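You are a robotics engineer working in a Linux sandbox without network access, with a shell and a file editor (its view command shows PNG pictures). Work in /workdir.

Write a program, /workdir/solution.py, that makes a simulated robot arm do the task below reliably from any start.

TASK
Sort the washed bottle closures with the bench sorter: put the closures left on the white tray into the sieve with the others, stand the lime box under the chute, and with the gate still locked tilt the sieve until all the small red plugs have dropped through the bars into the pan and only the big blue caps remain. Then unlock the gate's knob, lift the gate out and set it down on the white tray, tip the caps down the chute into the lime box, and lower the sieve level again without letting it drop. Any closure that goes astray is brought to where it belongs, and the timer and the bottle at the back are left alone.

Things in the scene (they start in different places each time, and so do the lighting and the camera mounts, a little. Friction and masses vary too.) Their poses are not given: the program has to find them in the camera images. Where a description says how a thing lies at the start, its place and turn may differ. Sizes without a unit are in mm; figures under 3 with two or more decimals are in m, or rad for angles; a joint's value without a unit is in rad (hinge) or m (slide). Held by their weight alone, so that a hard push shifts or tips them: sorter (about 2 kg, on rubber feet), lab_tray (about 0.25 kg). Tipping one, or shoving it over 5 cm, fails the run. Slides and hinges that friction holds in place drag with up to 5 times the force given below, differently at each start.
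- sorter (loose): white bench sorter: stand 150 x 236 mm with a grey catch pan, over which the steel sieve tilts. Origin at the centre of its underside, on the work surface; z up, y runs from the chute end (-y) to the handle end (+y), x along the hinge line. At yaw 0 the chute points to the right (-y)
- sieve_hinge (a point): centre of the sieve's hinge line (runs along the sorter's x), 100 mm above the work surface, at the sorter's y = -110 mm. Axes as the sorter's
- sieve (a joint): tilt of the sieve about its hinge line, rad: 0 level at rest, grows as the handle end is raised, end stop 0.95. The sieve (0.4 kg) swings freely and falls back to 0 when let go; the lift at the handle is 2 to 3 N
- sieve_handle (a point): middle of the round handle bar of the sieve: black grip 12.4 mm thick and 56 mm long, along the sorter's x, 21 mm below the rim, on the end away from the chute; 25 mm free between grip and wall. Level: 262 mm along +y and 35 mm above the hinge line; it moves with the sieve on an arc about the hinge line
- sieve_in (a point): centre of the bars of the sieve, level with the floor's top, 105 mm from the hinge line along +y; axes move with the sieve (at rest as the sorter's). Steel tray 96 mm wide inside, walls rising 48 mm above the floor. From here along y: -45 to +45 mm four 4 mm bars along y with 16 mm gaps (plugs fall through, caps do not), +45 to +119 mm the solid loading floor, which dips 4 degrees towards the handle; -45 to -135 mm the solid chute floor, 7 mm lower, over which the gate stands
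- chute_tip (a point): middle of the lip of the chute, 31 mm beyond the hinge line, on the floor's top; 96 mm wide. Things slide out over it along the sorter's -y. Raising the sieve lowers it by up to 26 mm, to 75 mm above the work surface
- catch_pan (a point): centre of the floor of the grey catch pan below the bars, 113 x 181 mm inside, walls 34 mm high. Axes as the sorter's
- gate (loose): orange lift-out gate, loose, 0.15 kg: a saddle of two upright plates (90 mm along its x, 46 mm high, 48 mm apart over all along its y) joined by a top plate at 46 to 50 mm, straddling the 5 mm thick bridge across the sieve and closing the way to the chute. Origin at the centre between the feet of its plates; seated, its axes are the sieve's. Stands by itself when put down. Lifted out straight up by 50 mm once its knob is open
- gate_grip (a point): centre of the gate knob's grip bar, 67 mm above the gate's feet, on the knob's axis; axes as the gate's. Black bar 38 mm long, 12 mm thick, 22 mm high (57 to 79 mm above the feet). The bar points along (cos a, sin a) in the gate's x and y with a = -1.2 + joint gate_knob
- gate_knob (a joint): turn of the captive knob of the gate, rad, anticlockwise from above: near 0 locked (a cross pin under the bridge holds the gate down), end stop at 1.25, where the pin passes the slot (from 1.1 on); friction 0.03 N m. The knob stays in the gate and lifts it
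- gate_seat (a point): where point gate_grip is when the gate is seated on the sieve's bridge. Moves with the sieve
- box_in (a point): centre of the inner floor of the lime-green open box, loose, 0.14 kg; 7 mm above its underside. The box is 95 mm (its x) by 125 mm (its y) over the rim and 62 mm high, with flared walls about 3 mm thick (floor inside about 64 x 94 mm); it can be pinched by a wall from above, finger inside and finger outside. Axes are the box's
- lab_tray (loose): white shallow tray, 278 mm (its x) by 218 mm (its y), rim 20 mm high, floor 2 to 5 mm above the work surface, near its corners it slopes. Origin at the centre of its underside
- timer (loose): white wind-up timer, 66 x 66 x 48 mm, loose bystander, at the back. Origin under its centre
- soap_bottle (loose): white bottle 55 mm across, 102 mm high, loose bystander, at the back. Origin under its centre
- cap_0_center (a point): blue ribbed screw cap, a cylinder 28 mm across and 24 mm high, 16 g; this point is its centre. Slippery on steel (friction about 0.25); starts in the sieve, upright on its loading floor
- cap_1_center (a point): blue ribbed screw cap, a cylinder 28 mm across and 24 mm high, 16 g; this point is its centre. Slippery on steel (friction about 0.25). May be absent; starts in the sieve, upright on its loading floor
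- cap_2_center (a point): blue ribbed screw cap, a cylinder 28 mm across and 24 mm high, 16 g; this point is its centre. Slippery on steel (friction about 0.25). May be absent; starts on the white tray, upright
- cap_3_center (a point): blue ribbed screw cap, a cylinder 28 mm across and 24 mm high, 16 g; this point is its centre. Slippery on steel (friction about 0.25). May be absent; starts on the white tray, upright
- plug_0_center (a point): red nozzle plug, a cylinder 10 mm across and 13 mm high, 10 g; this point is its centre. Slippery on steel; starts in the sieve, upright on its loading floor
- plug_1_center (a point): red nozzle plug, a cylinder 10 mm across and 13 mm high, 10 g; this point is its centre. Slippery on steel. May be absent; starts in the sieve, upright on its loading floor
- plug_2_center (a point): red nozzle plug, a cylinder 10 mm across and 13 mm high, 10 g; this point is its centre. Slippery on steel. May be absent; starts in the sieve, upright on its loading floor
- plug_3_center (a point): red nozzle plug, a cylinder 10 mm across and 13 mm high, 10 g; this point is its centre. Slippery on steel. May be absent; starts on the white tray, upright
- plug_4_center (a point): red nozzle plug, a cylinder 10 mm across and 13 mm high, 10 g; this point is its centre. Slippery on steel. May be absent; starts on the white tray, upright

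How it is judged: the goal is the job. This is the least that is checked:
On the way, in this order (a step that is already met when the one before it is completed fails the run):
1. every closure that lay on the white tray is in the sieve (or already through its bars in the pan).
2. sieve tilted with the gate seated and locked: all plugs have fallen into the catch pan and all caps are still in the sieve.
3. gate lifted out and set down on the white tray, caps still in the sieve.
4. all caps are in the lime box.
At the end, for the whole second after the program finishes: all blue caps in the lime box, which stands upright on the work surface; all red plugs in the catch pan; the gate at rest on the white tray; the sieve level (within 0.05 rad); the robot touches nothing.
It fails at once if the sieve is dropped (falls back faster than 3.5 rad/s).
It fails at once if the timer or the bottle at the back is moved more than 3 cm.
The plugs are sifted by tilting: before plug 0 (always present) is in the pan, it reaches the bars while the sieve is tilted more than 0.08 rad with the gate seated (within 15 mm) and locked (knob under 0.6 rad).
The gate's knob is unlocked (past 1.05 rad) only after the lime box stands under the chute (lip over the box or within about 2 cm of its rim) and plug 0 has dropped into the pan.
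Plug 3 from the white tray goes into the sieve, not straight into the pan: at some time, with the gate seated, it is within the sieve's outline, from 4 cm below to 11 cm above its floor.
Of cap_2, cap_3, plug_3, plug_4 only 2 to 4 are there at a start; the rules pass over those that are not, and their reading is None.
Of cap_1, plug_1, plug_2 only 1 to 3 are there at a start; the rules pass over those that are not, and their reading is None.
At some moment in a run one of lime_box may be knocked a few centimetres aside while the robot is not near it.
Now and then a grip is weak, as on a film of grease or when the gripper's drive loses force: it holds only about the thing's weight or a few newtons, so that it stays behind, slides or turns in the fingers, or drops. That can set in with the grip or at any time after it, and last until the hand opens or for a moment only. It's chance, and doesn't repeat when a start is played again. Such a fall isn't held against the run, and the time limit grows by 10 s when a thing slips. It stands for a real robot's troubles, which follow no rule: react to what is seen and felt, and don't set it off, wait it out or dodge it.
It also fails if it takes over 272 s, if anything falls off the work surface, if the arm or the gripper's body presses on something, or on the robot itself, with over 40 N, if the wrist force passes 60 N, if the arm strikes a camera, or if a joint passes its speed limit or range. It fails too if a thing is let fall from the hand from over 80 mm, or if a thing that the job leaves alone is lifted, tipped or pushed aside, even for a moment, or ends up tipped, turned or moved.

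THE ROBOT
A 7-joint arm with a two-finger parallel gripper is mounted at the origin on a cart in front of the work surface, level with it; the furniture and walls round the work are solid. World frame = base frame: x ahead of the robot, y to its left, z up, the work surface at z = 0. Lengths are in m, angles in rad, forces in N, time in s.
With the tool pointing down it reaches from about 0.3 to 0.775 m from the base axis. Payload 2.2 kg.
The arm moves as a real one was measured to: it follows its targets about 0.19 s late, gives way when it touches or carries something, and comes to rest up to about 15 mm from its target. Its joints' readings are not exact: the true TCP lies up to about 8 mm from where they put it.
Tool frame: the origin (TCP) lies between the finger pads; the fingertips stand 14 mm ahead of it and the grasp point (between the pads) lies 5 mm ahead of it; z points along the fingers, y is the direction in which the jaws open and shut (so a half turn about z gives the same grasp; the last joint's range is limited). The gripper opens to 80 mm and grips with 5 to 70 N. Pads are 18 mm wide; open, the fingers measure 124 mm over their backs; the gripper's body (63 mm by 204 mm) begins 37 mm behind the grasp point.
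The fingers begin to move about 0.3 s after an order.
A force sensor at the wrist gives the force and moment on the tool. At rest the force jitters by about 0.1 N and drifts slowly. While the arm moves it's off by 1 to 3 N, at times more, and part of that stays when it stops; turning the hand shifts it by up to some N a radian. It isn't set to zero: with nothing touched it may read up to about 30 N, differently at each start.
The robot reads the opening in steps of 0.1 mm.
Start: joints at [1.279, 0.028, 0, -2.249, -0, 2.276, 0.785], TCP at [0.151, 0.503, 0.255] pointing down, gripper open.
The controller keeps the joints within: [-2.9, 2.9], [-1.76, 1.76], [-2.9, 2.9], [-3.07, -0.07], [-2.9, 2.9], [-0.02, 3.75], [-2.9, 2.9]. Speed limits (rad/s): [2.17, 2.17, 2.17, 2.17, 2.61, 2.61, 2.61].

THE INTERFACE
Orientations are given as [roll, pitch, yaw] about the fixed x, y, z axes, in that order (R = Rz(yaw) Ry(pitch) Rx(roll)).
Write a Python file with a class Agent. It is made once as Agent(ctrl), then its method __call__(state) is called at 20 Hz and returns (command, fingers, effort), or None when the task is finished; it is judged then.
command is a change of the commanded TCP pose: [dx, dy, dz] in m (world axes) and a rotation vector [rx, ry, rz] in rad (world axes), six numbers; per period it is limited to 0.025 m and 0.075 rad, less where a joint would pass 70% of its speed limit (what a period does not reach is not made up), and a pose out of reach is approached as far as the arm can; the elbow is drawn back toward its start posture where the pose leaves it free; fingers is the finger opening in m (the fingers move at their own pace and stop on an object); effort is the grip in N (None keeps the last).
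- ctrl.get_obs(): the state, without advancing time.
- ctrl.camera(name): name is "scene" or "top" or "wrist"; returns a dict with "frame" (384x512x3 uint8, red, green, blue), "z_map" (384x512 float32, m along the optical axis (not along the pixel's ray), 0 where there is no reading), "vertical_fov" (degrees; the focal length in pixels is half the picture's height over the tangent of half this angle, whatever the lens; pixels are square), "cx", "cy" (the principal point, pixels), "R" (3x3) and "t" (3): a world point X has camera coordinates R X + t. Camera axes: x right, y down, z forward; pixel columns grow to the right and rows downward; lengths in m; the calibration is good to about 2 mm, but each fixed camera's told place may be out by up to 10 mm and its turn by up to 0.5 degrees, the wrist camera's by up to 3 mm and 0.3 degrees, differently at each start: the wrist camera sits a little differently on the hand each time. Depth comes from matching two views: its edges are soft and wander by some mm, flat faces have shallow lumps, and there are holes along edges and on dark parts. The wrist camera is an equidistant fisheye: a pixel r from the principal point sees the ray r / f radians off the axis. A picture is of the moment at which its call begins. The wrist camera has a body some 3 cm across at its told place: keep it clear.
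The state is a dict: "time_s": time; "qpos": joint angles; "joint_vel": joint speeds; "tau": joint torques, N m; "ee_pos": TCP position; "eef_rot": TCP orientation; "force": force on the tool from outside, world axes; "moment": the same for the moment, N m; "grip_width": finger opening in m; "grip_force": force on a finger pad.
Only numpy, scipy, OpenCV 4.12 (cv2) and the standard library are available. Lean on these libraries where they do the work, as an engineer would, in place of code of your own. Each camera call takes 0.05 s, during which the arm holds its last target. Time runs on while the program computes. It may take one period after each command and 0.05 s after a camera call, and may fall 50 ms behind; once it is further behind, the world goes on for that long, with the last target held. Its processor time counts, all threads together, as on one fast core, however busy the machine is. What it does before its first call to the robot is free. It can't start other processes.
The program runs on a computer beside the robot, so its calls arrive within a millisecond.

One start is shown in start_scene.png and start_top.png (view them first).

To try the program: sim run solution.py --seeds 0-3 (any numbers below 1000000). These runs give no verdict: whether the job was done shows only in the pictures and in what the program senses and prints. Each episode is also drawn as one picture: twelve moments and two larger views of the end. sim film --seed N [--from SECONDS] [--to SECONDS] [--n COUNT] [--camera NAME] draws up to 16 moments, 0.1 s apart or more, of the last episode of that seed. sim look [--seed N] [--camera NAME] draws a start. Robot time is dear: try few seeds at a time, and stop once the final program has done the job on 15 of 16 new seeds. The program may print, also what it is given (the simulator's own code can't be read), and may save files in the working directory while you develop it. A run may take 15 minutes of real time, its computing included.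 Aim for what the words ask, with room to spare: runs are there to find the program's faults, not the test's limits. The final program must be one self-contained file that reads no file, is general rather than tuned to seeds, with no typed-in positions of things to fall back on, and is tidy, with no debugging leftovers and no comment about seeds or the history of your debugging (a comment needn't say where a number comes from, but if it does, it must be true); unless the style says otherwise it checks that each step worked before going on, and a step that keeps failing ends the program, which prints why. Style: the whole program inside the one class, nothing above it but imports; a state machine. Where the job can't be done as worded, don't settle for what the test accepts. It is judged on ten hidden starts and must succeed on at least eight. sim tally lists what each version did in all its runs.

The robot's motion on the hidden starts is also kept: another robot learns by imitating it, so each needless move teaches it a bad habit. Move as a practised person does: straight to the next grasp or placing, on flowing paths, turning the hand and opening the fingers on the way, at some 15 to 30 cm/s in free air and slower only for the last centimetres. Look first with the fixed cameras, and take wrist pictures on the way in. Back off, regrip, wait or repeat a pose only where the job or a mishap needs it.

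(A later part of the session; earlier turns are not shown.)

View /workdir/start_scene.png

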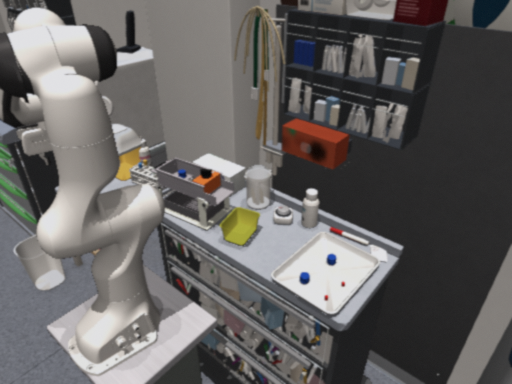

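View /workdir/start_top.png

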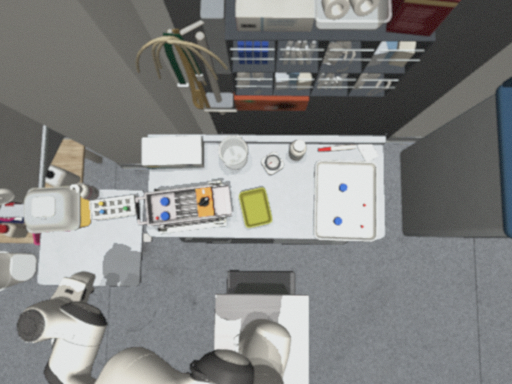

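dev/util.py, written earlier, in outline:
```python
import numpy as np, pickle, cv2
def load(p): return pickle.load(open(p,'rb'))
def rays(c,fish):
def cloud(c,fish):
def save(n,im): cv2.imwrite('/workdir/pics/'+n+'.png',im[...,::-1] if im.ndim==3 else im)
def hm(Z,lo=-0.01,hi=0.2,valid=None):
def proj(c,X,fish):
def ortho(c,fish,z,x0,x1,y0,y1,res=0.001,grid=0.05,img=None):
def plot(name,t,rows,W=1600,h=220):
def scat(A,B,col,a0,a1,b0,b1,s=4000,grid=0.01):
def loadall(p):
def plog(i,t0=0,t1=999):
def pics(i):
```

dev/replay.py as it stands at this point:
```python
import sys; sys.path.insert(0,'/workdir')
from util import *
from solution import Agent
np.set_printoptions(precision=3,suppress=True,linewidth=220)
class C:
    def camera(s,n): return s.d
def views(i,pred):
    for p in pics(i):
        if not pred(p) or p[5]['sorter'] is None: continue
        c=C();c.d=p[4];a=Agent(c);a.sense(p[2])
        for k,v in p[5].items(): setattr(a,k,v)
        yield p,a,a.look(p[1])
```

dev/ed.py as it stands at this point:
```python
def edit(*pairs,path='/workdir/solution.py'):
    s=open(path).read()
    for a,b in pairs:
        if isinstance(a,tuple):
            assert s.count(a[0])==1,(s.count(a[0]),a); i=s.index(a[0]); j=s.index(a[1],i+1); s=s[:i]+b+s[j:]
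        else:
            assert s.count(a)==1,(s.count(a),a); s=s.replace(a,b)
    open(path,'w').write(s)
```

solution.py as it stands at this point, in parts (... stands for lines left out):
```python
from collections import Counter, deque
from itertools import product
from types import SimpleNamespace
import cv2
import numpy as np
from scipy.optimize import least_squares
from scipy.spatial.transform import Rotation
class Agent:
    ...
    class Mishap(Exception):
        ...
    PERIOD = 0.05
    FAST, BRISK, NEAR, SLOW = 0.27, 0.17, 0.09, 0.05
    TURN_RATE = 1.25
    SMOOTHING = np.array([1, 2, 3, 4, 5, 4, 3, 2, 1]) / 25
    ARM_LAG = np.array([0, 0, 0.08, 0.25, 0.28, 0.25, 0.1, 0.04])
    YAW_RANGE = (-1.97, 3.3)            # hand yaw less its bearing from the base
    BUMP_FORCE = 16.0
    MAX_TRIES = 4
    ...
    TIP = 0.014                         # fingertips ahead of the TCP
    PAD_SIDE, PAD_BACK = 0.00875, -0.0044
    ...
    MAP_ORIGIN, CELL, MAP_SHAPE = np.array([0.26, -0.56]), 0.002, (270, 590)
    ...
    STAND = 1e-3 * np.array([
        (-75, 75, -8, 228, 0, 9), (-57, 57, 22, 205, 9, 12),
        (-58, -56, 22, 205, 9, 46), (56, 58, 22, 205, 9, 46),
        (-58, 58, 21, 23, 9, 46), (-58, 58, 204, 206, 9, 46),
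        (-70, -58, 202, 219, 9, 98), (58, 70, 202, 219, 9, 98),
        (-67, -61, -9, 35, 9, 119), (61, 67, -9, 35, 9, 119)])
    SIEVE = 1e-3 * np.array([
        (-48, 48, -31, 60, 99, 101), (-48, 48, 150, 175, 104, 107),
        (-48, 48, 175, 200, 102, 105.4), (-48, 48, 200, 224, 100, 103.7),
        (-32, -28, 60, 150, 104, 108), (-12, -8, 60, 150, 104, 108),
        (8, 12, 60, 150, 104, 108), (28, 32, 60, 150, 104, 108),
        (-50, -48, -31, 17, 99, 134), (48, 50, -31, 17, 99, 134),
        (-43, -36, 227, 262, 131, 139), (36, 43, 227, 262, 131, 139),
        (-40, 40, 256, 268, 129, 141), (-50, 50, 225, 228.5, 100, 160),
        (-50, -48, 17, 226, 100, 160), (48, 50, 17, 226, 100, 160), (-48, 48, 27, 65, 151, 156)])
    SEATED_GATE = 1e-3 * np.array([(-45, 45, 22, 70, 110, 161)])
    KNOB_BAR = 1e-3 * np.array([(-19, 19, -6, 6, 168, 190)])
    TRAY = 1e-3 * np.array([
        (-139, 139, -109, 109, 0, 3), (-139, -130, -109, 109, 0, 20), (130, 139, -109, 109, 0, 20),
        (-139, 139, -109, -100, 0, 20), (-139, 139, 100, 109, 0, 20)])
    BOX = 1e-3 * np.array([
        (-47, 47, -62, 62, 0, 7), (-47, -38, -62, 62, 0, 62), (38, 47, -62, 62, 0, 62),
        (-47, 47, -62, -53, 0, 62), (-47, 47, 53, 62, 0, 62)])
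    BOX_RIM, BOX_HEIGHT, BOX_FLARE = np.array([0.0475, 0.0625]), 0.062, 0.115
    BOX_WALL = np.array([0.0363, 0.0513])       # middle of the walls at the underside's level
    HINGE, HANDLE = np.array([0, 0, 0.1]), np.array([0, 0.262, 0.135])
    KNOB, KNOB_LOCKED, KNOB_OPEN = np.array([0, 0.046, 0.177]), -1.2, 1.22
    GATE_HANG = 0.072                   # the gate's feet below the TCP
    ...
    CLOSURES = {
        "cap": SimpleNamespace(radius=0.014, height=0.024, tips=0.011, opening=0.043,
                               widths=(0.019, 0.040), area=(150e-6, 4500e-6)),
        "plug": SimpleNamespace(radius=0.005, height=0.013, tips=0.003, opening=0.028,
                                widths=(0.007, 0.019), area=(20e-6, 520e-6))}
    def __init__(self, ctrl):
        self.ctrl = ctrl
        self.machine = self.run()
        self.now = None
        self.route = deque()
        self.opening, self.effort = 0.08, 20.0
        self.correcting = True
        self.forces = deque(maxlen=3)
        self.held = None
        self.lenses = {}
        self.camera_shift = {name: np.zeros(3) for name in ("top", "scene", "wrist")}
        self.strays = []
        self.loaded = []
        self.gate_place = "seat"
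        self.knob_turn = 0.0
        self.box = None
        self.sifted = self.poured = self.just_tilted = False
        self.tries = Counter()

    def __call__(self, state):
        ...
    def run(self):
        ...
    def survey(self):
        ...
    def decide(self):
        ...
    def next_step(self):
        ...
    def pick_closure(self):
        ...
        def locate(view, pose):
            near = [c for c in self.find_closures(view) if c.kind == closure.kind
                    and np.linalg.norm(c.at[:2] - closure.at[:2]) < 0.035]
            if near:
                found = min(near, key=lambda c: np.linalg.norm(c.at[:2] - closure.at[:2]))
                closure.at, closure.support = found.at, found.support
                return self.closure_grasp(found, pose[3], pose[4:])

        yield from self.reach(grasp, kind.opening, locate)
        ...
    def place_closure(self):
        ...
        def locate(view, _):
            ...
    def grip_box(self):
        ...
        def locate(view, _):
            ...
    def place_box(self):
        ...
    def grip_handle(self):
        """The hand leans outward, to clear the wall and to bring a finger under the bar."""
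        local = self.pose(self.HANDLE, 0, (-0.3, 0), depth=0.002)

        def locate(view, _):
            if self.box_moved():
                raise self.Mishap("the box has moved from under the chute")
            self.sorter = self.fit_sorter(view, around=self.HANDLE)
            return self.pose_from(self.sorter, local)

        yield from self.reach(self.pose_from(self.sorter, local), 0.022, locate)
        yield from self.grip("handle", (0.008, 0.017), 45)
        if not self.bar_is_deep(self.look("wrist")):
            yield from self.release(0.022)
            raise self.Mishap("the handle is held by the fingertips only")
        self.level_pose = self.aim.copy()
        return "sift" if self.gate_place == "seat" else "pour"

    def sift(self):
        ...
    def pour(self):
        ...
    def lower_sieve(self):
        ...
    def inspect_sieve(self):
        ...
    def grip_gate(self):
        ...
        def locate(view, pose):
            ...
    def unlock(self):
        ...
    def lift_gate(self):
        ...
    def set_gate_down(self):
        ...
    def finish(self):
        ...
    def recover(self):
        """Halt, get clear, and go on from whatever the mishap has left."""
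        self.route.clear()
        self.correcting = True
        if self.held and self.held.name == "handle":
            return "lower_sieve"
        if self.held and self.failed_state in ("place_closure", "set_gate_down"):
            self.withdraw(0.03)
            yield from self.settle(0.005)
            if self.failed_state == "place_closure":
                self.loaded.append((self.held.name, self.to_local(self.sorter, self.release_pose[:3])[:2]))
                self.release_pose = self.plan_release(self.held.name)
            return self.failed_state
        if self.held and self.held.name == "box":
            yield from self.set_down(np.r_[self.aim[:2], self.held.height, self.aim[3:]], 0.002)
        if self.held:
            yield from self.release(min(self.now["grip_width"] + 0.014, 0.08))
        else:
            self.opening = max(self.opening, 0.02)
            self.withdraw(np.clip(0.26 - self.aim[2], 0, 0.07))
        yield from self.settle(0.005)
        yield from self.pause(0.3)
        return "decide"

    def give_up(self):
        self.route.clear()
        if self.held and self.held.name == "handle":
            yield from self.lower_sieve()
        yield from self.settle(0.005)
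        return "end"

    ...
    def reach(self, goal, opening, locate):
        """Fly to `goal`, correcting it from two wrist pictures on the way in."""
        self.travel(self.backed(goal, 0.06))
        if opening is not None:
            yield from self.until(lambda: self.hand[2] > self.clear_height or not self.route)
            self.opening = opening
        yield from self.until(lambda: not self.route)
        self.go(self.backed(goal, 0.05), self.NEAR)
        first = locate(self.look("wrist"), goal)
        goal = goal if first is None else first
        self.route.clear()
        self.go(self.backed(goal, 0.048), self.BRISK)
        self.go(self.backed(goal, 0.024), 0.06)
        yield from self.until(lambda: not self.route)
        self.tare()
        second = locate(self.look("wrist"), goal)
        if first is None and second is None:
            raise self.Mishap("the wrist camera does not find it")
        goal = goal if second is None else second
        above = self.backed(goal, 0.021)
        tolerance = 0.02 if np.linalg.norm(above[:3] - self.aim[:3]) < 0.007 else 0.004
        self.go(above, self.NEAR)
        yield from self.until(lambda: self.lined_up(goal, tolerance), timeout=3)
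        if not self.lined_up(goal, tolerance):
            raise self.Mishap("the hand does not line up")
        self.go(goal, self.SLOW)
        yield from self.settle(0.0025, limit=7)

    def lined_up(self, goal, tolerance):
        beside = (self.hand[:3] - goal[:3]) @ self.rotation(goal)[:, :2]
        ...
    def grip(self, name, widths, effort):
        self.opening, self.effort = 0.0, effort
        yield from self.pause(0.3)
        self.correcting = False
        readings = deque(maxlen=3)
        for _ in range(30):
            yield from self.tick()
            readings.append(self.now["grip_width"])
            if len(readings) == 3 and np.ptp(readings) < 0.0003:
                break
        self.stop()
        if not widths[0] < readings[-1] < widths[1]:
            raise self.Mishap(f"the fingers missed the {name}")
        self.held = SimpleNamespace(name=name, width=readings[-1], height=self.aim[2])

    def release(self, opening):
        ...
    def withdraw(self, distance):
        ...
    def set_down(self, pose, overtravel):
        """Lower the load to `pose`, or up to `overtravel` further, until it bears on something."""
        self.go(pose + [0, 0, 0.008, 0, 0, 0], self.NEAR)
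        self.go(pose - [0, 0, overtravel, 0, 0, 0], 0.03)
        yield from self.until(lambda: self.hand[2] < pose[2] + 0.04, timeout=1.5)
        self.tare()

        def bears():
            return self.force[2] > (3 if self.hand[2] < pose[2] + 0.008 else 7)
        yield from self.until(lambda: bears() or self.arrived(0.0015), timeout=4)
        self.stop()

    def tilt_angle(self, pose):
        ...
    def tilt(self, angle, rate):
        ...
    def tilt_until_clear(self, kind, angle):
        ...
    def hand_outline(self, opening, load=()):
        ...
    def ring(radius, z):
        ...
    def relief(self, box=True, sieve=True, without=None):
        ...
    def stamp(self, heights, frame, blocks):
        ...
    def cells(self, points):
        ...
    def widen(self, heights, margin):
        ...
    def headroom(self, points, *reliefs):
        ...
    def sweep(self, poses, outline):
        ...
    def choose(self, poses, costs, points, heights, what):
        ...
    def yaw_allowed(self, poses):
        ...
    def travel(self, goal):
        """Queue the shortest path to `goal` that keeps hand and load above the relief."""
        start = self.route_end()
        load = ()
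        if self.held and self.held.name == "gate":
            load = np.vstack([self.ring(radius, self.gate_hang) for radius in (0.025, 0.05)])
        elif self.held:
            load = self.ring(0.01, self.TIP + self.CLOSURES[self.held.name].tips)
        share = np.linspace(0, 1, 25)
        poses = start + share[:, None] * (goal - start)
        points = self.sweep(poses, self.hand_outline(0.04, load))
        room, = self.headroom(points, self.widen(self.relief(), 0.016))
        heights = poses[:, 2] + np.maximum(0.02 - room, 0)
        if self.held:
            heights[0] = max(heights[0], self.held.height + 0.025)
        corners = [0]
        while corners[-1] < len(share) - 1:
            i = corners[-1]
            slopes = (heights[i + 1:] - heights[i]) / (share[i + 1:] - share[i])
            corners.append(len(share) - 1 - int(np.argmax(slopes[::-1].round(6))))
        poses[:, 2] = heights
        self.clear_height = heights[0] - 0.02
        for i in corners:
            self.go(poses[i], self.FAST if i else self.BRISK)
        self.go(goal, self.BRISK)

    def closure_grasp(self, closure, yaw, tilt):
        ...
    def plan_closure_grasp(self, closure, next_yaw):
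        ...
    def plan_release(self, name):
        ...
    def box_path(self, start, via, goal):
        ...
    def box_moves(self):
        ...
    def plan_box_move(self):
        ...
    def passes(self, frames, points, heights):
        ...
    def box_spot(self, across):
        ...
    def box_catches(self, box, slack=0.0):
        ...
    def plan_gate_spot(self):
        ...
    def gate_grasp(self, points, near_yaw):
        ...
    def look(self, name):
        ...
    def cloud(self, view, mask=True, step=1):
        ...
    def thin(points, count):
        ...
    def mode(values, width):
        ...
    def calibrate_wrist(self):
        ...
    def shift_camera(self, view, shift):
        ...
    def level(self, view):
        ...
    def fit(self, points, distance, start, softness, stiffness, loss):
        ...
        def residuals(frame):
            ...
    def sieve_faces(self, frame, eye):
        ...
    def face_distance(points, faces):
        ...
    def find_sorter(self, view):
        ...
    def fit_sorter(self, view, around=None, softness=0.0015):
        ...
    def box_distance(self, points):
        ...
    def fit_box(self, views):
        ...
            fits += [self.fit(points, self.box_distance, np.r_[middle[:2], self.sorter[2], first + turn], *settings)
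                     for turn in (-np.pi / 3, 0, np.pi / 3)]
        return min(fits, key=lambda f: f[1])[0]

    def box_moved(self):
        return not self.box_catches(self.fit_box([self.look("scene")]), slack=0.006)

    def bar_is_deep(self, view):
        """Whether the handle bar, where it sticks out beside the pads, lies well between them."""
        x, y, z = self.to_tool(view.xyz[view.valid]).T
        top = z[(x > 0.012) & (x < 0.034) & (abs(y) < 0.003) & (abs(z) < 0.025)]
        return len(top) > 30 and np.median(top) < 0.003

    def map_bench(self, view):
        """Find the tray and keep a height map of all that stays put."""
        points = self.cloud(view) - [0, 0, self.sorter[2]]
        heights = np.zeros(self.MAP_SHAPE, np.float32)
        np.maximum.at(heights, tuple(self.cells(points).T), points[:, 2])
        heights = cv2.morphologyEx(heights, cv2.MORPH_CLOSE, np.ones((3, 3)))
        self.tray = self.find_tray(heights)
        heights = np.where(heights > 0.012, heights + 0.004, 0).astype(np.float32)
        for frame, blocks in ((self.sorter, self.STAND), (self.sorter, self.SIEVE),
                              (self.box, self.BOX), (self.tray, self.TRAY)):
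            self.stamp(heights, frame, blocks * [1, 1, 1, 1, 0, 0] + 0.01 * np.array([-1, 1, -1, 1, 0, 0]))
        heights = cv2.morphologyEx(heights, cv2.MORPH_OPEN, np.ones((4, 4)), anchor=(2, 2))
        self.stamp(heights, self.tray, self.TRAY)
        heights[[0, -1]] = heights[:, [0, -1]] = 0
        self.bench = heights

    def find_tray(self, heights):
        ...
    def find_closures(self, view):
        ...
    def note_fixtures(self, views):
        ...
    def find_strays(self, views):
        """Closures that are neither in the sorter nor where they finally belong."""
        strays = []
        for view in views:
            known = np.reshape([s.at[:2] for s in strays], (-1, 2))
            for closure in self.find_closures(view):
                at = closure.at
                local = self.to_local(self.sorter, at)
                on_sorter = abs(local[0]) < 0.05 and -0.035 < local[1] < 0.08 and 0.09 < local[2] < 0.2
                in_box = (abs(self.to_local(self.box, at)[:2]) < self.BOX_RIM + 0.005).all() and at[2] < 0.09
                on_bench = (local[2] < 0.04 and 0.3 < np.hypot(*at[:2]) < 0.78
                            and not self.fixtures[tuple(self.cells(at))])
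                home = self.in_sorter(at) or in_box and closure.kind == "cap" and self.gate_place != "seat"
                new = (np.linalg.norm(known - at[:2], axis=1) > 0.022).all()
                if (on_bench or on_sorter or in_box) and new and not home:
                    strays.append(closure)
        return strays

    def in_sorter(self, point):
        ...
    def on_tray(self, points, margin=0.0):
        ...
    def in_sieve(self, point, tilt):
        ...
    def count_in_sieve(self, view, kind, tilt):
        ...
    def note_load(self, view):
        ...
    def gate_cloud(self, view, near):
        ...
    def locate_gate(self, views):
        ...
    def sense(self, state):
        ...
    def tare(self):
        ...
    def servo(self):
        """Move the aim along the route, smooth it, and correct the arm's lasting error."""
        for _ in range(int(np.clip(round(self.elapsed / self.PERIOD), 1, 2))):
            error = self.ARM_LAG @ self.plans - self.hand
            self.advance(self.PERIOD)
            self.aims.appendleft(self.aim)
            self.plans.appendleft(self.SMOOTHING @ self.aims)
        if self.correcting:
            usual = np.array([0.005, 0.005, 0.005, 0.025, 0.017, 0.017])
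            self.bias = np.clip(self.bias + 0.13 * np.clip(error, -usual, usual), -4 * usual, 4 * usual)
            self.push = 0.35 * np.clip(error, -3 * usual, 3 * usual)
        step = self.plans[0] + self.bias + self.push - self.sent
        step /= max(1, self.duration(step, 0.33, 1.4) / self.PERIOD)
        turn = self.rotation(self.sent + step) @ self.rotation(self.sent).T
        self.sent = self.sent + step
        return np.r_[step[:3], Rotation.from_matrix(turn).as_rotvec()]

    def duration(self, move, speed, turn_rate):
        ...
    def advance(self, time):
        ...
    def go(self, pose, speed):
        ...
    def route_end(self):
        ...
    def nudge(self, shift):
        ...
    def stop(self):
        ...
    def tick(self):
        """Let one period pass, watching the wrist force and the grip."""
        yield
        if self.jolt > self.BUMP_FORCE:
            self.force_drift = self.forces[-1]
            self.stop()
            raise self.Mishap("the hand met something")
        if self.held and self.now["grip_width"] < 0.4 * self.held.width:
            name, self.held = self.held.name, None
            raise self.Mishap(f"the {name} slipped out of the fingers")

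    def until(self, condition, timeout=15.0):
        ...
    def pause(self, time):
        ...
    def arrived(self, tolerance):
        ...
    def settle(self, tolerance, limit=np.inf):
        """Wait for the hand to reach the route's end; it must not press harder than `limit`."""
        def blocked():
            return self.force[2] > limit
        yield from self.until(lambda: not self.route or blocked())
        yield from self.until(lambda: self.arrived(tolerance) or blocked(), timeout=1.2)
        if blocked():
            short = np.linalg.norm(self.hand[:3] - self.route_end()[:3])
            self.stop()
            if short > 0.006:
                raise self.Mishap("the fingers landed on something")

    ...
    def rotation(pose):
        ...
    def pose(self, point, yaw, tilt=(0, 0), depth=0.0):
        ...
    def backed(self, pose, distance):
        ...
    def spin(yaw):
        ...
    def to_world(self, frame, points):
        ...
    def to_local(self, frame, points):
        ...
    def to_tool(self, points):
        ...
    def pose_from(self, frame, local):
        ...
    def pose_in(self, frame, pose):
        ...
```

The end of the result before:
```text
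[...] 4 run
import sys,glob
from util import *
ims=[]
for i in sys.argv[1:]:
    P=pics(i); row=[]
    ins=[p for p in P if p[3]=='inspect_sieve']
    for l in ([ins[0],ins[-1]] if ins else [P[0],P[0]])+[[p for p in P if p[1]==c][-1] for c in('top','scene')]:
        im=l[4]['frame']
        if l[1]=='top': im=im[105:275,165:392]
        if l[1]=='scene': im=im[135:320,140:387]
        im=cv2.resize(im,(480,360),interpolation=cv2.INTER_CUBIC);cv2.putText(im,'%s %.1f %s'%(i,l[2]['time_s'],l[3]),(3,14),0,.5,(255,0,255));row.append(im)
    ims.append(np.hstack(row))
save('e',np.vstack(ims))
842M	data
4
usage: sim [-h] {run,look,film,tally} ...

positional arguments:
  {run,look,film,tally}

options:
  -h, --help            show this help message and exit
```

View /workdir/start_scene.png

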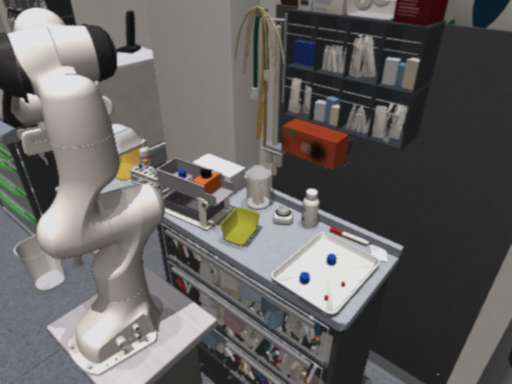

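```bash
cd /workdir/dev; cat > jv.py <<'E'
import sys
from util import *
np.set_printoptions(precision=2,suppress=True,linewidth=220)
lim=np.array([2.17]*4+[2.61]*3)
for i in sys.argv[1:]:
    L=loadall(f'/workdir/data/log_{i}.pkl')
    print(i)
    for l in L:
        r=np.array(l['st']['joint_vel'])/lim
        if abs(r).max()>0.5: print('%.2f'%l['st']['time_s'],l['name'],r,np.array(l['st']['qpos']),l['hand'],l['bias'][:4]*1e3)
E
python3 jv.py 27877_2099 27878_2097
```

```text
27877_2099
24.50 place_box [ 0.26 -0.09 -0.09 -0.12 -0.07  0.04  0.54] [-0.15  0.22  0.03 -2.69  0.46  2.99  1.27] [ 0.41 -0.08  0.07 -1.07  0.06 -0.1 ] [-4.99  2.59  5.74  8.36]
24.55 place_box [ 0.29 -0.09 -0.11 -0.13 -0.09  0.07  0.58] [-0.12  0.21  0.01 -2.7   0.45  3.    1.35] [ 0.41 -0.07  0.07 -1.12  0.06 -0.1 ] [-5.64  2.73  6.39  9.44]
24.60 place_box [ 0.32 -0.08 -0.13 -0.13 -0.1   0.09  0.62] [-0.09  0.21  0.   -2.72  0.44  3.01  1.42] [ 0.41 -0.06  0.07 -1.16  0.05 -0.1 ] [-6.21  2.67  7.    9.76]
24.65 place_box [ 0.35 -0.07 -0.16 -0.13 -0.12  0.09  0.65] [-0.05  0.2  -0.01 -2.73  0.43  3.02  1.51] [ 0.4  -0.05  0.07 -1.21  0.04 -0.1 ] [-6.68  2.44  7.49  9.47]
24.70 place_box [ 0.38 -0.06 -0.19 -0.12 -0.14  0.09  0.67] [-0.01  0.19 -0.03 -2.74  0.41  3.03  1.59] [ 0.4  -0.05  0.07 -1.26  0.03 -0.11] [-7.02  2.08  7.89  8.75]
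24.75 place_box [ 0.4  -0.05 -0.23 -0.11 -0.15  0.08  0.68] [ 0.03  0.18 -0.05 -2.76  0.39  3.04  1.68] [ 0.4  -0.04  0.07 -1.31  0.03 -0.11] [-7.22  1.64  8.22  7.81]
24.80 place_box [ 0.41 -0.04 -0.26 -0.09 -0.16  0.06  0.67] [ 0.07  0.18 -0.08 -2.77  0.37  3.05  1.77] [ 0.4  -0.03  0.07 -1.36  0.02 -0.11] [-7.27  1.21  8.52  6.76]
24.85 place_box [ 0.42 -0.03 -0.28 -0.08 -0.16  0.05  0.65] [ 0.12  0.18 -0.11 -2.78  0.35  3.06  1.86] [ 0.4  -0.03  0.07 -1.41  0.01 -0.11] [-7.21  0.84  8.77  5.61]
24.90 place_box [ 0.41 -0.02 -0.28 -0.06 -0.14  0.04  0.6 ] [ 0.16  0.17 -0.14 -2.78  0.33  3.06  1.94] [ 0.39 -0.02  0.07 -1.45  0.   -0.11] [-7.07  0.58  9.    4.28]
24.95 place_box [ 0.37 -0.02 -0.25 -0.04 -0.12  0.03  0.53] [ 0.21  0.17 -0.17 -2.79  0.31  3.07  2.01] [ 0.39 -0.01  0.07 -1.5  -0.   -0.11] [-6.86  0.42  9.18  2.66]
27878_2097
46.05 grip_box [-0.11  0.23 -0.01 -0.    0.36  0.19 -0.54] [ 0.23 -0.01 -0.26 -2.7   0.27  2.74  1.19] [ 0.42 -0.01  0.14 -0.68  0.1  -0.07] [-4.66  2.23  0.81 14.94]
46.10 grip_box [-0.12  0.25 -0.    0.01  0.34  0.18 -0.5 ] [ 0.22  0.02 -0.26 -2.7   0.32  2.77  1.12] [ 0.42 -0.02  0.13 -0.67  0.11 -0.07] [-4.01  1.58  0.16 16.22]
48.70 place_box [ 0.23 -0.1  -0.08 -0.17 -0.03  0.1   0.53] [-0.    0.23 -0.01 -2.67  0.47  2.98  1.24] [ 0.42 -0.03  0.07 -0.92  0.07 -0.09] [-5.93  1.98  6.33 10.49]
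48.75 place_box [ 0.25 -0.1  -0.09 -0.17 -0.04  0.11  0.56] [ 0.02  0.22 -0.01 -2.69  0.47  2.99  1.31] [ 0.42 -0.02  0.07 -0.97  0.07 -0.09] [-6.45  2.04  6.98 11.08]
48.80 place_box [ 0.27 -0.09 -0.11 -0.17 -0.06  0.11  0.59] [ 0.05  0.21 -0.02 -2.71  0.46  3.01  1.38] [ 0.41 -0.02  0.07 -1.02  0.06 -0.1 ] [-6.85  1.95  7.63 10.98]
48.85 place_box [ 0.3  -0.08 -0.13 -0.16 -0.07  0.11  0.61] [ 0.08  0.2  -0.04 -2.73  0.45  3.02  1.46] [ 0.41 -0.01  0.07 -1.08  0.05 -0.1 ] [-7.1   1.71  8.22 10.41]
48.90 place_box [ 0.32 -0.07 -0.17 -0.15 -0.09  0.1   0.63] [ 0.12  0.19 -0.05 -2.74  0.44  3.03  1.54] [ 0.4  -0.    0.07 -1.13  0.04 -0.1 ] [-7.22  1.38  8.75  9.54]
48.95 place_box [ 0.34 -0.07 -0.21 -0.14 -0.12  0.08  0.65] [ 0.15  0.19 -0.07 -2.76  0.43  3.05  1.63] [ 0.4   0.    0.07 -1.19  0.03 -0.11] [-7.2   1.02  9.21  8.54]
49.00 place_box [ 0.37 -0.06 -0.25 -0.12 -0.14  0.07  0.67] [ 0.19  0.18 -0.1  -2.77  0.41  3.06  1.71] [ 0.39  0.    0.07 -1.24  0.03 -0.11] [-7.09  0.71  9.62  7.54]
49.05 place_box [ 0.41 -0.05 -0.3  -0.11 -0.15  0.05  0.67] [ 0.23  0.17 -0.13 -2.79  0.39  3.06  1.8 ] [ 0.39  0.01  0.07 -1.3   0.02 -0.11] [-6.92  0.5   9.97  6.62]
49.10 place_box [ 0.44 -0.04 -0.34 -0.09 -0.17  0.04  0.67] [ 0.28  0.17 -0.16 -2.8   0.37  3.07  1.89] [ 0.39  0.01  0.07 -1.35  0.01 -0.11] [-6.73  0.44 10.25  5.78]
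49.15 place_box [ 0.45 -0.04 -0.35 -0.08 -0.17  0.03  0.66] [ 0.33  0.16 -0.2  -2.81  0.35  3.07  1.97] [ 0.39  0.02  0.07 -1.41  0.01 -0.11] [-6.55  0.52 10.45  4.92]
49.20 place_box [ 0.45 -0.03 -0.35 -0.06 -0.15  0.02  0.61] [ 0.38  0.16 -0.24 -2.81  0.33  3.08  2.06] [ 0.38  0.02  0.07 -1.46 -0.   -0.11] [-6.4   0.72 10.58  3.9 ]
49.25 place_box [ 0.42 -0.02 -0.31 -0.05 -0.12  0.02  0.54] [ 0.43  0.16 -0.27 -2.82  0.31  3.08  2.13] [ 0.38  0.02  0.07 -1.5  -0.01 -0.11] [-6.29  0.97 10.63  2.53]
51.35 grip_handle [ 0.51 -0.11 -0.59 -0.01 -0.24 -0.09  0.17] [ 0.44  0.2  -0.27 -2.83  0.26  3.17  2.37] [ 0.38  0.03  0.07 -1.66 -0.03 -0.15] [-2.21  2.27  2.97 -1.54]
51.40 grip_handle [ 0.56 -0.14 -0.64 -0.02 -0.33 -0.12  0.24] [ 0.5   0.19 -0.34 -2.83  0.22  3.15  2.39] [ 0.38  0.03  0.07 -1.66 -0.04 -0.15] [-2.86  2.92  3.62 -2.49]
51.45 grip_handle [ 0.57 -0.16 -0.66 -0.03 -0.44 -0.14  0.33] [ 0.56  0.17 -0.41 -2.84  0.17  3.13  2.43] [ 0.38  0.03  0.08 -1.65 -0.04 -0.15] [-3.51  3.57  4.27 -3.71]
51.50 grip_handle [ 0.54 -0.19 -0.63 -0.03 -0.54 -0.15  0.41] [ 0.63  0.15 -0.48 -2.84  0.11  3.12  2.48] [ 0.39  0.03  0.08 -1.65 -0.04 -0.15] [-4.16  4.22  4.92 -5.09]
51.55 grip_handle [ 0.45 -0.21 -0.54 -0.01 -0.6  -0.17  0.46] [ 0.68  0.13 -0.54 -2.84  0.03  3.1   2.54] [ 0.39  0.03  0.09 -1.64 -0.04 -0.15] [-4.81  4.87  5.57 -6.4 ]
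51.60 grip_handle [ 0.32 -0.24 -0.41  0.   -0.64 -0.21  0.47] [ 0.72  0.1  -0.6  -2.84 -0.05  3.07  2.6 ] [ 0.39  0.04  0.09 -1.63 -0.04 -0.15] [-5.46  5.52  6.22 -7.37]
51.65 grip_handle [ 0.18 -0.29 -0.24  0.01 -0.63 -0.28  0.45] [ 0.75  0.08 -0.63 -2.84 -0.13  3.04  2.66] [ 0.38  0.04  0.1  -1.62 -0.04 -0.14] [-6.11  6.12  6.87 -7.87]
51.70 grip_handle [ 0.06 -0.34 -0.06  0.03 -0.55 -0.35  0.37] [ 0.76  0.04 -0.65 -2.84 -0.21  3.    2.71] [ 0.38  0.05  0.1  -1.61 -0.04 -0.13] [-6.76  6.5   7.52 -7.91]
59.25 inspect_sieve [ 0.   -0.02  0.01 -0.06 -0.24 -0.07  0.54] [ 0.61  0.06 -0.03 -2.25  0.19  2.4   1.49] [ 0.45  0.32  0.25 -0.25  0.17 -0.02] [-4.57 -1.92 14.84 17.36]
59.30 inspect_sieve [-0.   -0.02  0.01 -0.06 -0.24 -0.09  0.56] [ 0.61  0.06 -0.02 -2.25  0.16  2.39  1.56] [ 0.45  0.31  0.25 -0.3   0.14 -0.02] [-4.84 -1.9  15.23 18.06]
59.35 inspect_sieve [ 0.   -0.03  0.01 -0.06 -0.22 -0.1   0.55] [ 0.61  0.05 -0.02 -2.26  0.13  2.38  1.63] [ 0.44  0.31  0.25 -0.35  0.11 -0.01] [-5.06 -1.91 15.64 18.17]
59.40 inspect_sieve [-0.   -0.04  0.   -0.06 -0.2  -0.09  0.54] [ 0.61  0.05 -0.02 -2.27  0.1   2.37  1.7 ] [ 0.44  0.3   0.25 -0.4   0.09 -0.01] [-5.25 -1.97 16.01 17.73]
59.45 inspect_sieve [-0.   -0.05 -0.   -0.07 -0.17 -0.08  0.51] [ 0.61  0.04 -0.02 -2.27  0.08  2.36  1.77] [ 0.44  0.3   0.24 -0.45  0.07 -0.01] [-5.41 -2.12 16.3  16.82]
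```

```bash
cd /workdir/dev; cat > gf.py <<'E'
import sys,glob,itertools
from util import *
np.set_printoptions(precision=1,suppress=True,linewidth=220)
for f in sorted(glob.glob('/workdir/data/log_*'))[-12:]:
    L=loadall(f); print(f)
    for k,g in itertools.groupby(L,lambda l:l['name'] if l['open']==0 and l['name'] in('place_closure','place_box','sift','pour','unlock','lift_gate','set_gate_down','lower_sieve') else None):
        g=list(g)
        if k:
            F=np.array([l['st']['grip_force'] for l in g]); w=np.array([l['st']['grip_width'] for l in g])*1e3
            if F.min()<17 or np.ptp(w)>1: print('  ',k,'%.1f'%g[0]['st']['time_s'],F[:12],F.min(),F.max(),w[[0,-1]],w.min(),w.max())
E
python3 gf.py
cat > ph.py <<'E'
from replay import *
ims=[]
for p,a,v in views('27878_2097',lambda p:19<p[2]['time_s']<20 and p[1]=='wrist'):
    for c in a.find_closures(v): print(p[2]['time_s'],c.kind,a.to_local(a.sorter,c.at),c.support)
    n,lab,st,_=cv2.connectedComponentsWithStats(v.plug.astype(np.uint8))
    hsv=cv2.cvtColor(p[4]['frame'],cv2.COLOR_RGB2HSV)
    for k in range(1,n):
        if st[k,4]>=8: print(st[k],np.median(hsv[lab==k],0),np.percentile(hsv[lab==k][:,2],90))
    im=p[4]['frame'].copy(); m=im.copy(); m[v.plug]=(0,255,0)
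    ims.append(cv2.resize(np.hstack([im,m]),None,fx=1.8,fy=1.8))
save('w',np.vstack(ims))
E
OPENBLAS_NUM_THREADS=1 python3 ph.py
```

View /workdir/pics/w.png

```text
/workdir/data/log_26911_1794.pkl
/workdir/data/log_26911_1795.pkl
   place_closure 14.5 [20.  20.  15.6 12.6 12.3 12.3 12.3 12.3 12.3 12.3 12.3 12.3] 12.258049249649048 19.999841451644897 [27.4 27.6] 27.404999999999998 27.55
/workdir/data/log_26912_1796.pkl
/workdir/data/log_26912_1797.pkl
/workdir/data/log_27477_1951.pkl
   place_closure 24.1 [20. 20. 20. 20. 20. 20. 20. 20. 20. 20. 20. 20.] 1.0156194493174553 20.002279579639435 [27.4 27.3] 27.259999999999998 27.84
   place_closure 33.0 [20. 20. 20. 20. 20. 20. 20. 20. 20. 20. 20. 20.] 0.8653753716498613 20.00808287411928 [9.  8.8] 8.845 9.860000000000001
/workdir/data/log_27477_1954.pkl
/workdir/data/log_27477_1955.pkl
/workdir/data/log_27477_1957.pkl
/workdir/data/log_27877_2094.pkl
/workdir/data/log_27877_2099.pkl
   place_closure 5.9 [20. 20. 20. 20. 20. 20. 20. 20. 20. 20. 20. 20.] 2.3737258091568947 20.003212792798877 [9.1 9.7] 9.135000000000002 9.715
/workdir/data/log_27878_2095.pkl
/workdir/data/log_27878_2097.pkl
   place_closure 15.2 [20. 20. 20. 20. 20. 20. 20. 20. 20. 20. 20. 20.] 14.18864831328392 20.000669360160828 [27.4 27.6] 27.404999999999998 27.55
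   place_closure 25.4 [20.  20.   4.7  1.1  0.8  0.8  0.8  0.8  0.8  0.8  0.8  0. ] 0.0 20.00027555041015 [9.1 4.2] 4.205 9.860000000000001
   place_closure 30.1 [20. 20. 20. 20. 20. 20. 20. 20. 20. 20. 20. 20.] 0.6697210483253002 20.00236887484789 [9.1 8.8] 8.845 9.860000000000001
   sift 55.6 [44.2 44.2 44.2 43.7 43.8 43.9 44.  44.1 44.3 44.5 44.5 44.5] 41.60172924399376 44.55981597304344 [10.4  8.7] 8.7 10.44
19.5 cap [0.019 0.125 0.121] 0.11072399
19.5 cap [0.018 0.182 0.118] 0.10837365
19.5 cap [-0.02   0.139  0.123] 0.11069791
19.5 cap [-0.016  0.171  0.115] 0.10854329
19.5 cap [-0.041  0.411  0.081] 0.06773539
19.5 plug [0.007 0.051 0.159] 0.16277316
19.5 plug [0.03  0.215 0.111] 0.10601918
19.5 plug [-0.006  0.213  0.11 ] 0.10565795
19.5 plug [-0.03   0.212  0.109] 0.10586302
[492 175  20  30 191] [  3. 130.  49.] 52.0
[486 204  14  13  48] [  4.  128.   47.5] 50.0
[483 216  10  21  50] [  3. 125.  43.] 46.0
[ 80 226  25  19 226] [  0. 164. 131.] 146.0
[124 276  23  22 321] [  0. 173. 129.] 189.0
[150 303  21  25 370] [  0.  174.5 124. ] 188.0
```

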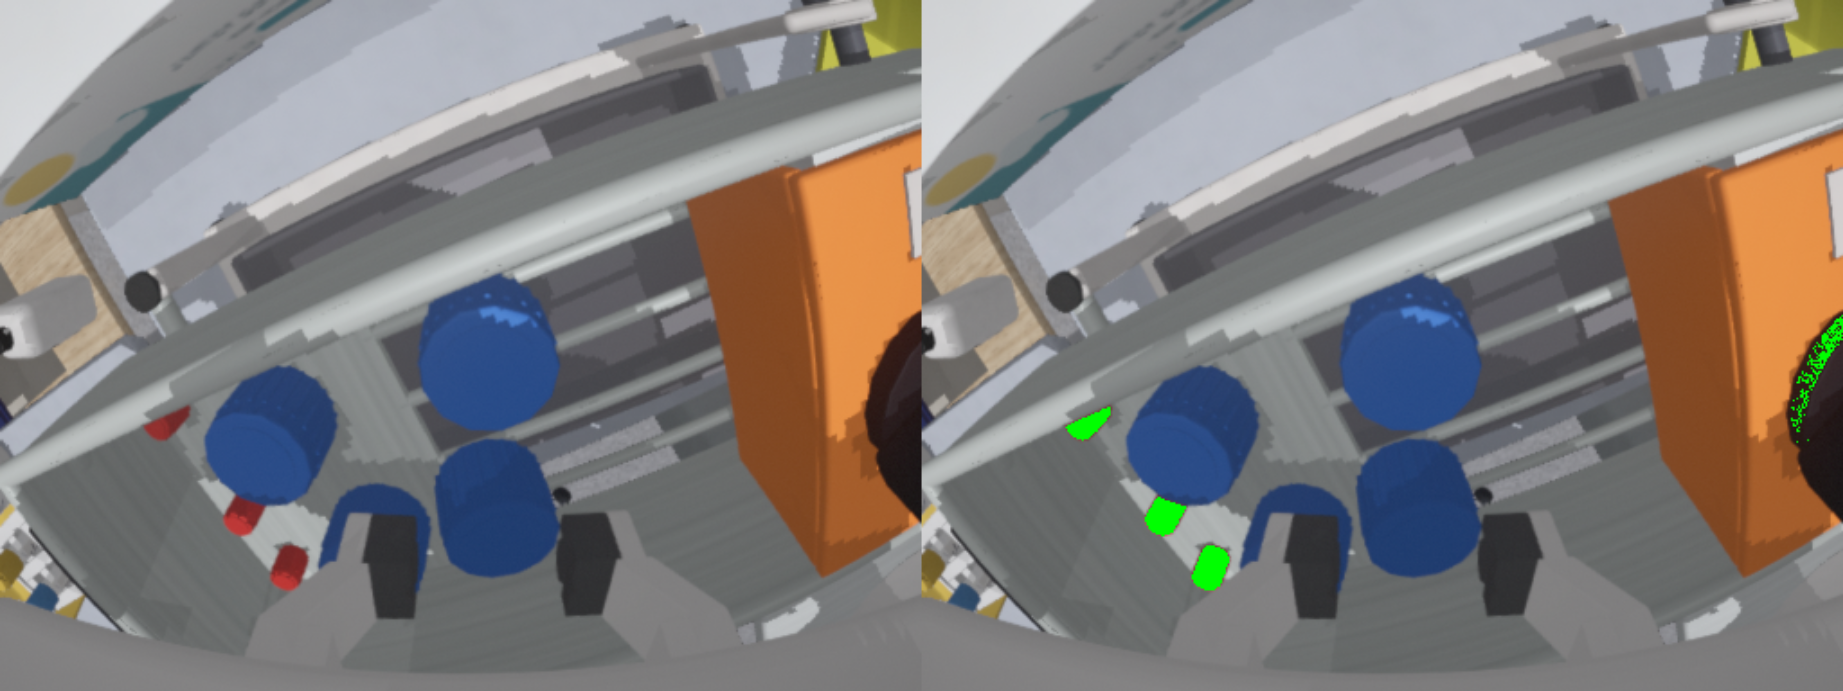

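```bash
cd /workdir/dev; cat > ph2.py <<'E'
from replay import *
import glob,os
rows=[]
for d in sorted(glob.glob('/workdir/data/[0-9]*'))[-17:]:
  i=os.path.basename(d)
  for p,a,v in views(i,lambda p:p[1]=='wrist'):
    n,lab,st,_=cv2.connectedComponentsWithStats(v.plug.astype(np.uint8))
    hsv=cv2.cvtColor(p[4]['frame'],cv2.COLOR_RGB2HSV)
    for k in range(1,n):
        m=(lab==k)&v.valid if st[k,4]>=20 else None
        if m is not None and m.sum()>6:
            w=np.median(v.xyz[m],0); l=a.to_local(a.sorter,w)
            where='knob' if abs(l[0])<.05 and 0.015<l[1]<.075 and .15<l[2]<.2 else 'sieve' if abs(l[0])<.05 and .13<l[1]<.23 and .095<l[2]<.125 else 'pan' if abs(l[0])<.06 and .02<l[1]<.21 and l[2]<.04 else 'tray' if w[1]<-0.15 and w[2]<.025 and .3<w[0]<.62 else 'other'
            rows.append((where,i,*np.median(hsv[m][:,1:],0)))
for w in 'knob sieve pan tray other'.split():
    r=np.array([x[2:] for x in rows if x[0]==w])
    if len(r): print(w,len(r),'S',np.percentile(r[:,0],(0,2,10,50,90,100)),'V',np.percentile(r[:,1],(0,2,10,50,90,100)))
E
OPENBLAS_NUM_THREADS=1 python3 ph2.py
python3 - <<'E'
import sys; sys.path.insert(0,'/workdir/dev')
from util import *
np.set_printoptions(precision=1,suppress=True,linewidth=220)
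for i,t0,t1 in(('27477_1951',24,29),('27477_1951',33,38),('27877_2099',5.9,10.4),('27878_2097',30,34.6)):
    L=[l for l in loadall(f'/workdir/data/log_{i}.pkl') if t0<l['st']['time_s']<t1]
    print(i,np.array([l['st']['grip_force'] for l in L]),np.array([l['st']['grip_width']*1e3 for l in L]))
E
```

```text
knob 9 S [114.   114.16 114.8  118.   128.4  130.  ] V [43.   43.64 46.2  49.   55.   55.  ]
sieve 205 S [133.   141.08 155.   189.   204.   213.  ] V [ 58.    73.24  89.7  116.   170.   217.  ]
pan 71 S [139.  146.2 166.  196.  201.  208. ] V [ 82.5  83.   86.5 116.  144.  155.5]
tray 67 S [122.   133.28 143.2  193.   212.1  222.  ] V [ 53.   63.   71.4  95.  128.  157. ]
other 64 S [127.   134.93 150.9  198.   210.   214.  ] V [ 48.    51.26  66.05  92.   137.4  170.  ]
27477_1951 [20.  20.  20.  20.  20.  20.  20.  20.  20.  20.  20.  20.  20.  20.  20.  20.  20.  20.  20.  20.  20.  20.  20.  20.  20.  20.  20.  20.  20.  20.  20.  20.  20.  20.  20.  20.  20.  20.  20.  20.  20.  20.  20.
 20.  20.   6.3  1.4  1.  20.  20.  20.  20.  20.  20.  20.  20.  20.  20.  20.  20.  20.  20.  20.  20.  20.  20.  20.  20.  20.  20.  20.  20.  20.  20.  20.  20.  20.  20.  20.  20.  20.  20.   0.   0.   0.   0.
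  0.   0.   0.   0.1  0.3  0.   0.   0.   0. ] [27.4 27.4 27.4 27.4 27.4 27.4 27.4 27.4 27.4 27.4 27.4 27.4 27.4 27.4 27.4 27.4 27.4 27.4 27.4 27.4 27.4 27.4 27.4 27.4 27.4 27.4 27.4 27.4 27.4 27.4 27.4 27.4 27.4 27.4 27.4 27.4 27.4 27.4 27.4 27.4 27.4 27.4 27.4
 27.4 27.4 27.7 27.8 27.8 27.3 27.3 27.3 27.3 27.3 27.3 27.3 27.3 27.3 27.3 27.3 27.3 27.3 27.3 27.3 27.3 27.3 27.3 27.3 27.3 27.3 27.3 27.3 27.3 27.3 27.3 27.3 27.3 27.3 27.3 27.3 27.3 27.3 27.3 29.4 32.5 34.1 34.2
 34.2 34.2 34.2 34.2 34.2 34.2 34.2 34.2 34.2]
27477_1951 [20.  20.  20.  20.  20.  20.  20.  20.  20.  20.  20.  20.  20.  20.  20.  20.  15.   2.6  1.   0.9  0.9 20.  20.  20.  20.  20.  20.  20.  20.  20.  20.  20.  20.  20.  20.  20.  20.  20.  20.  20.  20.  20.  20.
 20.  20.  20.  20.  20.  20.  20.  20.  20.  20.  20.  20.  20.  20.  20.  20.  20.  20.  20.  20.  20.  20.  20.  20.  20.  20.  20.  20.  20.  20.  20.  20.  20.  20.  20.  20.  20.  20.  20.  20.  20.  20.  20.
  0.   0.   0.   0.   0.   0.   0.   0.   0. ] [ 9.   9.   9.   9.   9.   9.   9.   9.   9.   9.   9.   9.   9.   9.   9.   9.   9.1  9.7  9.9  9.9  9.9  8.8  8.8  8.8  8.8  8.8  8.8  8.8  8.8  8.8  8.8  8.8  8.8  8.8  8.8  8.8  8.8  8.8  8.8  8.8  8.8  8.8  8.8
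  8.8  8.8  8.8  8.8  8.8  8.8  8.8  8.8  8.8  8.8  8.8  8.8  8.8  8.8  8.8  8.8  8.8  8.8  8.8  8.8  8.8  8.8  8.8  8.8  8.8  8.8  8.8  8.8  8.8  8.8  8.8  8.8  8.8  8.8  8.8  8.8  8.8  8.8  8.8  8.8  8.8  8.8  8.8
 11.  14.1 15.7 15.8 15.8 15.8 15.8 15.8 15.8]
27877_2099 [20.  20.  20.  20.  20.  20.  20.  20.  20.  20.  20.  20.  20.  20.  20.  20.  20.  20.  11.2  3.   2.4  2.4  2.4  2.4  2.4  2.4  2.4  2.4  2.4  2.4  2.4  2.4  2.4  2.4  2.4  2.4  2.4  2.4  2.4  2.4  2.4  2.4  2.4
  2.4  2.4  2.4  2.4  2.4  2.4  2.4  2.4  2.4  2.4  2.4  2.4  2.4  2.4  2.4  2.4  2.4  2.4  2.4  2.4  2.4  2.4  2.4  2.4  2.4  2.4  2.4  2.4  2.4  2.4  2.4  2.4  2.4  2.4  2.4  2.4  2.4  0.   0.   0.   0. ] [ 9.1  9.1  9.1  9.1  9.1  9.1  9.1  9.1  9.1  9.1  9.1  9.1  9.1  9.1  9.1  9.1  9.1  9.1  9.3  9.7  9.7  9.7  9.7  9.7  9.7  9.7  9.7  9.7  9.7  9.7  9.7  9.7  9.7  9.7  9.7  9.7  9.7  9.7  9.7  9.7  9.7  9.7  9.7
  9.7  9.7  9.7  9.7  9.7  9.7  9.7  9.7  9.7  9.7  9.7  9.7  9.7  9.7  9.7  9.7  9.7  9.7  9.7  9.7  9.7  9.7  9.7  9.7  9.7  9.7  9.7  9.7  9.7  9.7  9.7  9.7  9.7  9.7  9.7  9.7  9.7 11.9 14.9 16.5 16.7]
27878_2097 [20.  20.  20.  20.  20.  20.  20.  20.  20.  20.  20.  20.  20.  20.  20.  20.  20.  20.  20.  20.  20.  20.  20.  20.  20.  20.  20.  20.  20.  20.  20.  20.  20.  20.  20.  20.  20.  20.  20.  20.  20.  20.  11.2
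  2.   0.8  0.7 20.  20.  20.  20.  20.  20.  20.  20.  20.  20.  20.  20.  20.  20.  20.  20.  20.  20.  20.  20.  20.  20.  20.  20.  20.  20.  20.  20.  20.  20.  20.  20.  20.  20.  20.  20.   0.   0.   0.   0. ] [ 9.1  9.1  9.1  9.1  9.1  9.1  9.1  9.1  9.1  9.1  9.1  9.1  9.1  9.1  9.1  9.1  9.1  9.1  9.1  9.1  9.1  9.1  9.1  9.1  9.1  9.1  9.1  9.1  9.1  9.1  9.1  9.1  9.1  9.1  9.1  9.1  9.1  9.1  9.1  9.1  9.1  9.1  9.3
  9.9  9.9  9.9  8.8  8.8  8.8  8.8  8.8  8.8  8.8  8.8  8.8  8.8  8.8  8.8  8.8  8.8  8.8  8.8  8.8  8.8  8.8  8.8  8.8  8.8  8.8  8.8  8.8  8.8  8.8  8.8  8.8  8.8  8.8  8.8  8.8  8.8  8.8  8.8 11.  14.1 15.7 15.8]
```

```bash
cd /workdir/dev; cp ../solution.py v8.py; cat > e1.py <<'E'
from ed import edit
edit(
("""        self.strays = []
        self.loaded = []
""","""        self.strays = []
        self.empty_places = np.empty((0, 2))
        self.loaded = []
"""),
("""            if near:
                found = min(near, key=lambda c: np.linalg.norm(c.at[:2] - closure.at[:2]))
                closure.at, closure.support = found.at, found.support
                return self.closure_grasp(found, pose[3], pose[4:])
""","""            if not near:
                self.empty_places = np.vstack([self.empty_places, closure.at[:2]])
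                return None
            found = min(near, key=lambda c: np.linalg.norm(c.at[:2] - closure.at[:2]))
            closure.at, closure.support = found.at, found.support
            return self.closure_grasp(found, pose[3], pose[4:])
"""),
("""        if not self.bar_is_deep(self.look("wrist")):
            yield from self.release(0.022)
            raise self.Mishap("the handle is held by the fingertips only")
""","""        if not -0.008 < self.bar_depth() < 0.003:
            yield from self.release(0.022)
            raise self.Mishap("the handle is not in the middle of the pads")
"""),
(("""        if self.held and self.held.name == "handle":
            return "lower_sieve"
""","""        if self.held:
            yield from self.release(min("""),
"""        held, failed = self.held, self.failed_state
        if failed in ("sift", "pour", "lower_sieve") and (held or self.bar_depth() < self.TIP):
            return "lower_sieve"
        if held and held.regrip:
            yield from self.set_down(held.pose, 0.0)
        elif held and failed in ("place_closure", "set_gate_down"):
            self.withdraw(0.03)
            yield from self.settle(0.005)
            if failed == "place_closure":
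                self.loaded.append((held.name, self.to_local(self.sorter, self.release_pose[:3])[:2]))
                self.release_pose = self.plan_release(held.name)
            return failed
        elif held and held.name == "box":
            yield from self.set_down(np.r_[self.aim[:2], held.pose[2], self.aim[3:]], 0.002)
"""),
("""        yield from self.settle(0.0025, limit=7)
""","""        yield from self.settle(0.0025, limit=7)
        if np.linalg.norm(self.hand[:3] - goal[:3]) > 0.006:
            raise self.Mishap("the hand does not get there")
"""),
("""        if blocked():
            short = np.linalg.norm(self.hand[:3] - self.route_end()[:3])
            self.stop()
            if short > 0.006:
                raise self.Mishap("the fingers landed on something")
""","""        if blocked():
            self.stop()
"""),
("""self.held = SimpleNamespace(name=name, width=readings[-1], height=self.aim[2])""",
 """self.held = SimpleNamespace(name=name, width=readings[-1], pose=self.aim.copy(), weak=0, regrip=False)"""),
("self.held.height + 0.025","self.held.pose[2] + 0.025"),
("""        self.go(pose + [0, 0, 0.008, 0, 0, 0], self.NEAR)
        self.go(pose - [""","""        self.go(pose + [0, 0, np.clip(self.aim[2] - pose[2], 0, 0.008), 0, 0, 0], self.NEAR)
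        self.go(pose - ["""),
(("    def bar_is_deep","    def map_bench"),'''    def bar_depth(self):
        """How far ahead of the TCP the handle bar's top is, where it sticks out beside the pads."""
        view = self.look("wrist")
        x, y, z = self.to_tool(view.xyz[view.valid]).T
        top = z[(x > 0.012) & (x < 0.034) & (abs(y) < 0.003) & (abs(z) < 0.025)]
        return np.median(top) if len(top) > 30 else np.inf

'''),
("""                on_sorter = abs(local[0]) < 0.05 and -0.035 < local[1] < 0.08 and 0.09 < local[2] < 0.2
""","""                on_sorter = (abs(local[0]) < 0.05 and -0.035 < local[1] < 0.08 and 0.09 < local[2] < 0.2
                             and np.linalg.norm(local - self.KNOB) > 0.03)
"""),
("""                if (on_bench or on_sorter or in_box) and new and not home:
""","""                misses = (np.linalg.norm(self.empty_places - at[:2], axis=1) < 0.01).sum()
                refuted = view.name != "wrist" and misses >= 2
                if (on_bench or on_sorter or in_box) and new and not home and not refuted:
"""),
('''"""Closures that are neither in the sorter nor where they finally belong."""''',
 '''"""Closures that are neither in the sorter nor where they finally belong.

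        Glints on the knob are passed over, as is what a close look has shown not to be there.
        """'''),
("""        for _ in range(int(np.clip(round(self.elapsed / self.PERIOD), 1, 2))):
            error = self.ARM_LAG @ self.plans - self.hand
            self.advance(self.PERIOD)
""","""        # With joint 6 near half a turn the wrist is almost singular and the joints swing fast.
        pace = np.interp(self.now["qpos"][5], (2.8, 3.05), (1, 0.6))
        for _ in range(int(np.clip(round(self.elapsed / self.PERIOD), 1, 2))):
            error = self.ARM_LAG @ self.plans - self.hand
            self.advance(pace * self.PERIOD)
"""),
("""-4 * usual, 4 * usual)""","""-8 * usual, 8 * usual)"""),
("""        if self.held and self.now["grip_width"] < 0.4 * self.held.width:
            name, self.held = self.held.name, None
            raise self.Mishap(f"the {name} slipped out of the fingers")
""","""        if self.held:
            self.check_grip(self.held)

    def check_grip(self, held):
        \"\"\"Notice a lost load, and a weak grip while the load can still be put back.\"\"\"
        if self.now["grip_width"] < 0.4 * held.width:
            self.held = None
            raise self.Mishap(f"the {held.name} slipped out of the fingers")
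        held.weak = held.weak + 1 if self.now["grip_force"] < 0.2 * self.effort else 0
        near = held.name == "handle" or np.linalg.norm(self.hand[:3] - held.pose[:3]) < 0.025
        if held.weak >= 5 and near and not held.regrip:
            held.regrip = True
            raise self.Mishap(f"the grip on the {held.name} is weak")
"""),
)
E
python3 e1.py; sed -n '/def recover/,/def give_up/p' ../solution.py
```

```text
    def recover(self):
        """Halt, get clear, and go on from whatever the mishap has left."""
        self.route.clear()
        self.correcting = True
        held, failed = self.held, self.failed_state
        if failed in ("sift", "pour", "lower_sieve") and (held or self.bar_depth() < self.TIP):
            return "lower_sieve"
        if held and held.regrip:
            yield from self.set_down(held.pose, 0.0)
        elif held and failed in ("place_closure", "set_gate_down"):
            self.withdraw(0.03)
            yield from self.settle(0.005)
            if failed == "place_closure":
                self.loaded.append((held.name, self.to_local(self.sorter, self.release_pose[:3])[:2]))
                self.release_pose = self.plan_release(held.name)
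            return failed
        elif held and held.name == "box":
            yield from self.set_down(np.r_[self.aim[:2], held.pose[2], self.aim[3:]], 0.002)
        if self.held:
            yield from self.release(min(self.now["grip_width"] + 0.014, 0.08))
        else:
            self.opening = max(self.opening, 0.02)
            self.withdraw(np.clip(0.26 - self.aim[2], 0, 0.07))
        yield from self.settle(0.005)
        yield from self.pause(0.3)
        return "decide"

    def give_up(self):
```

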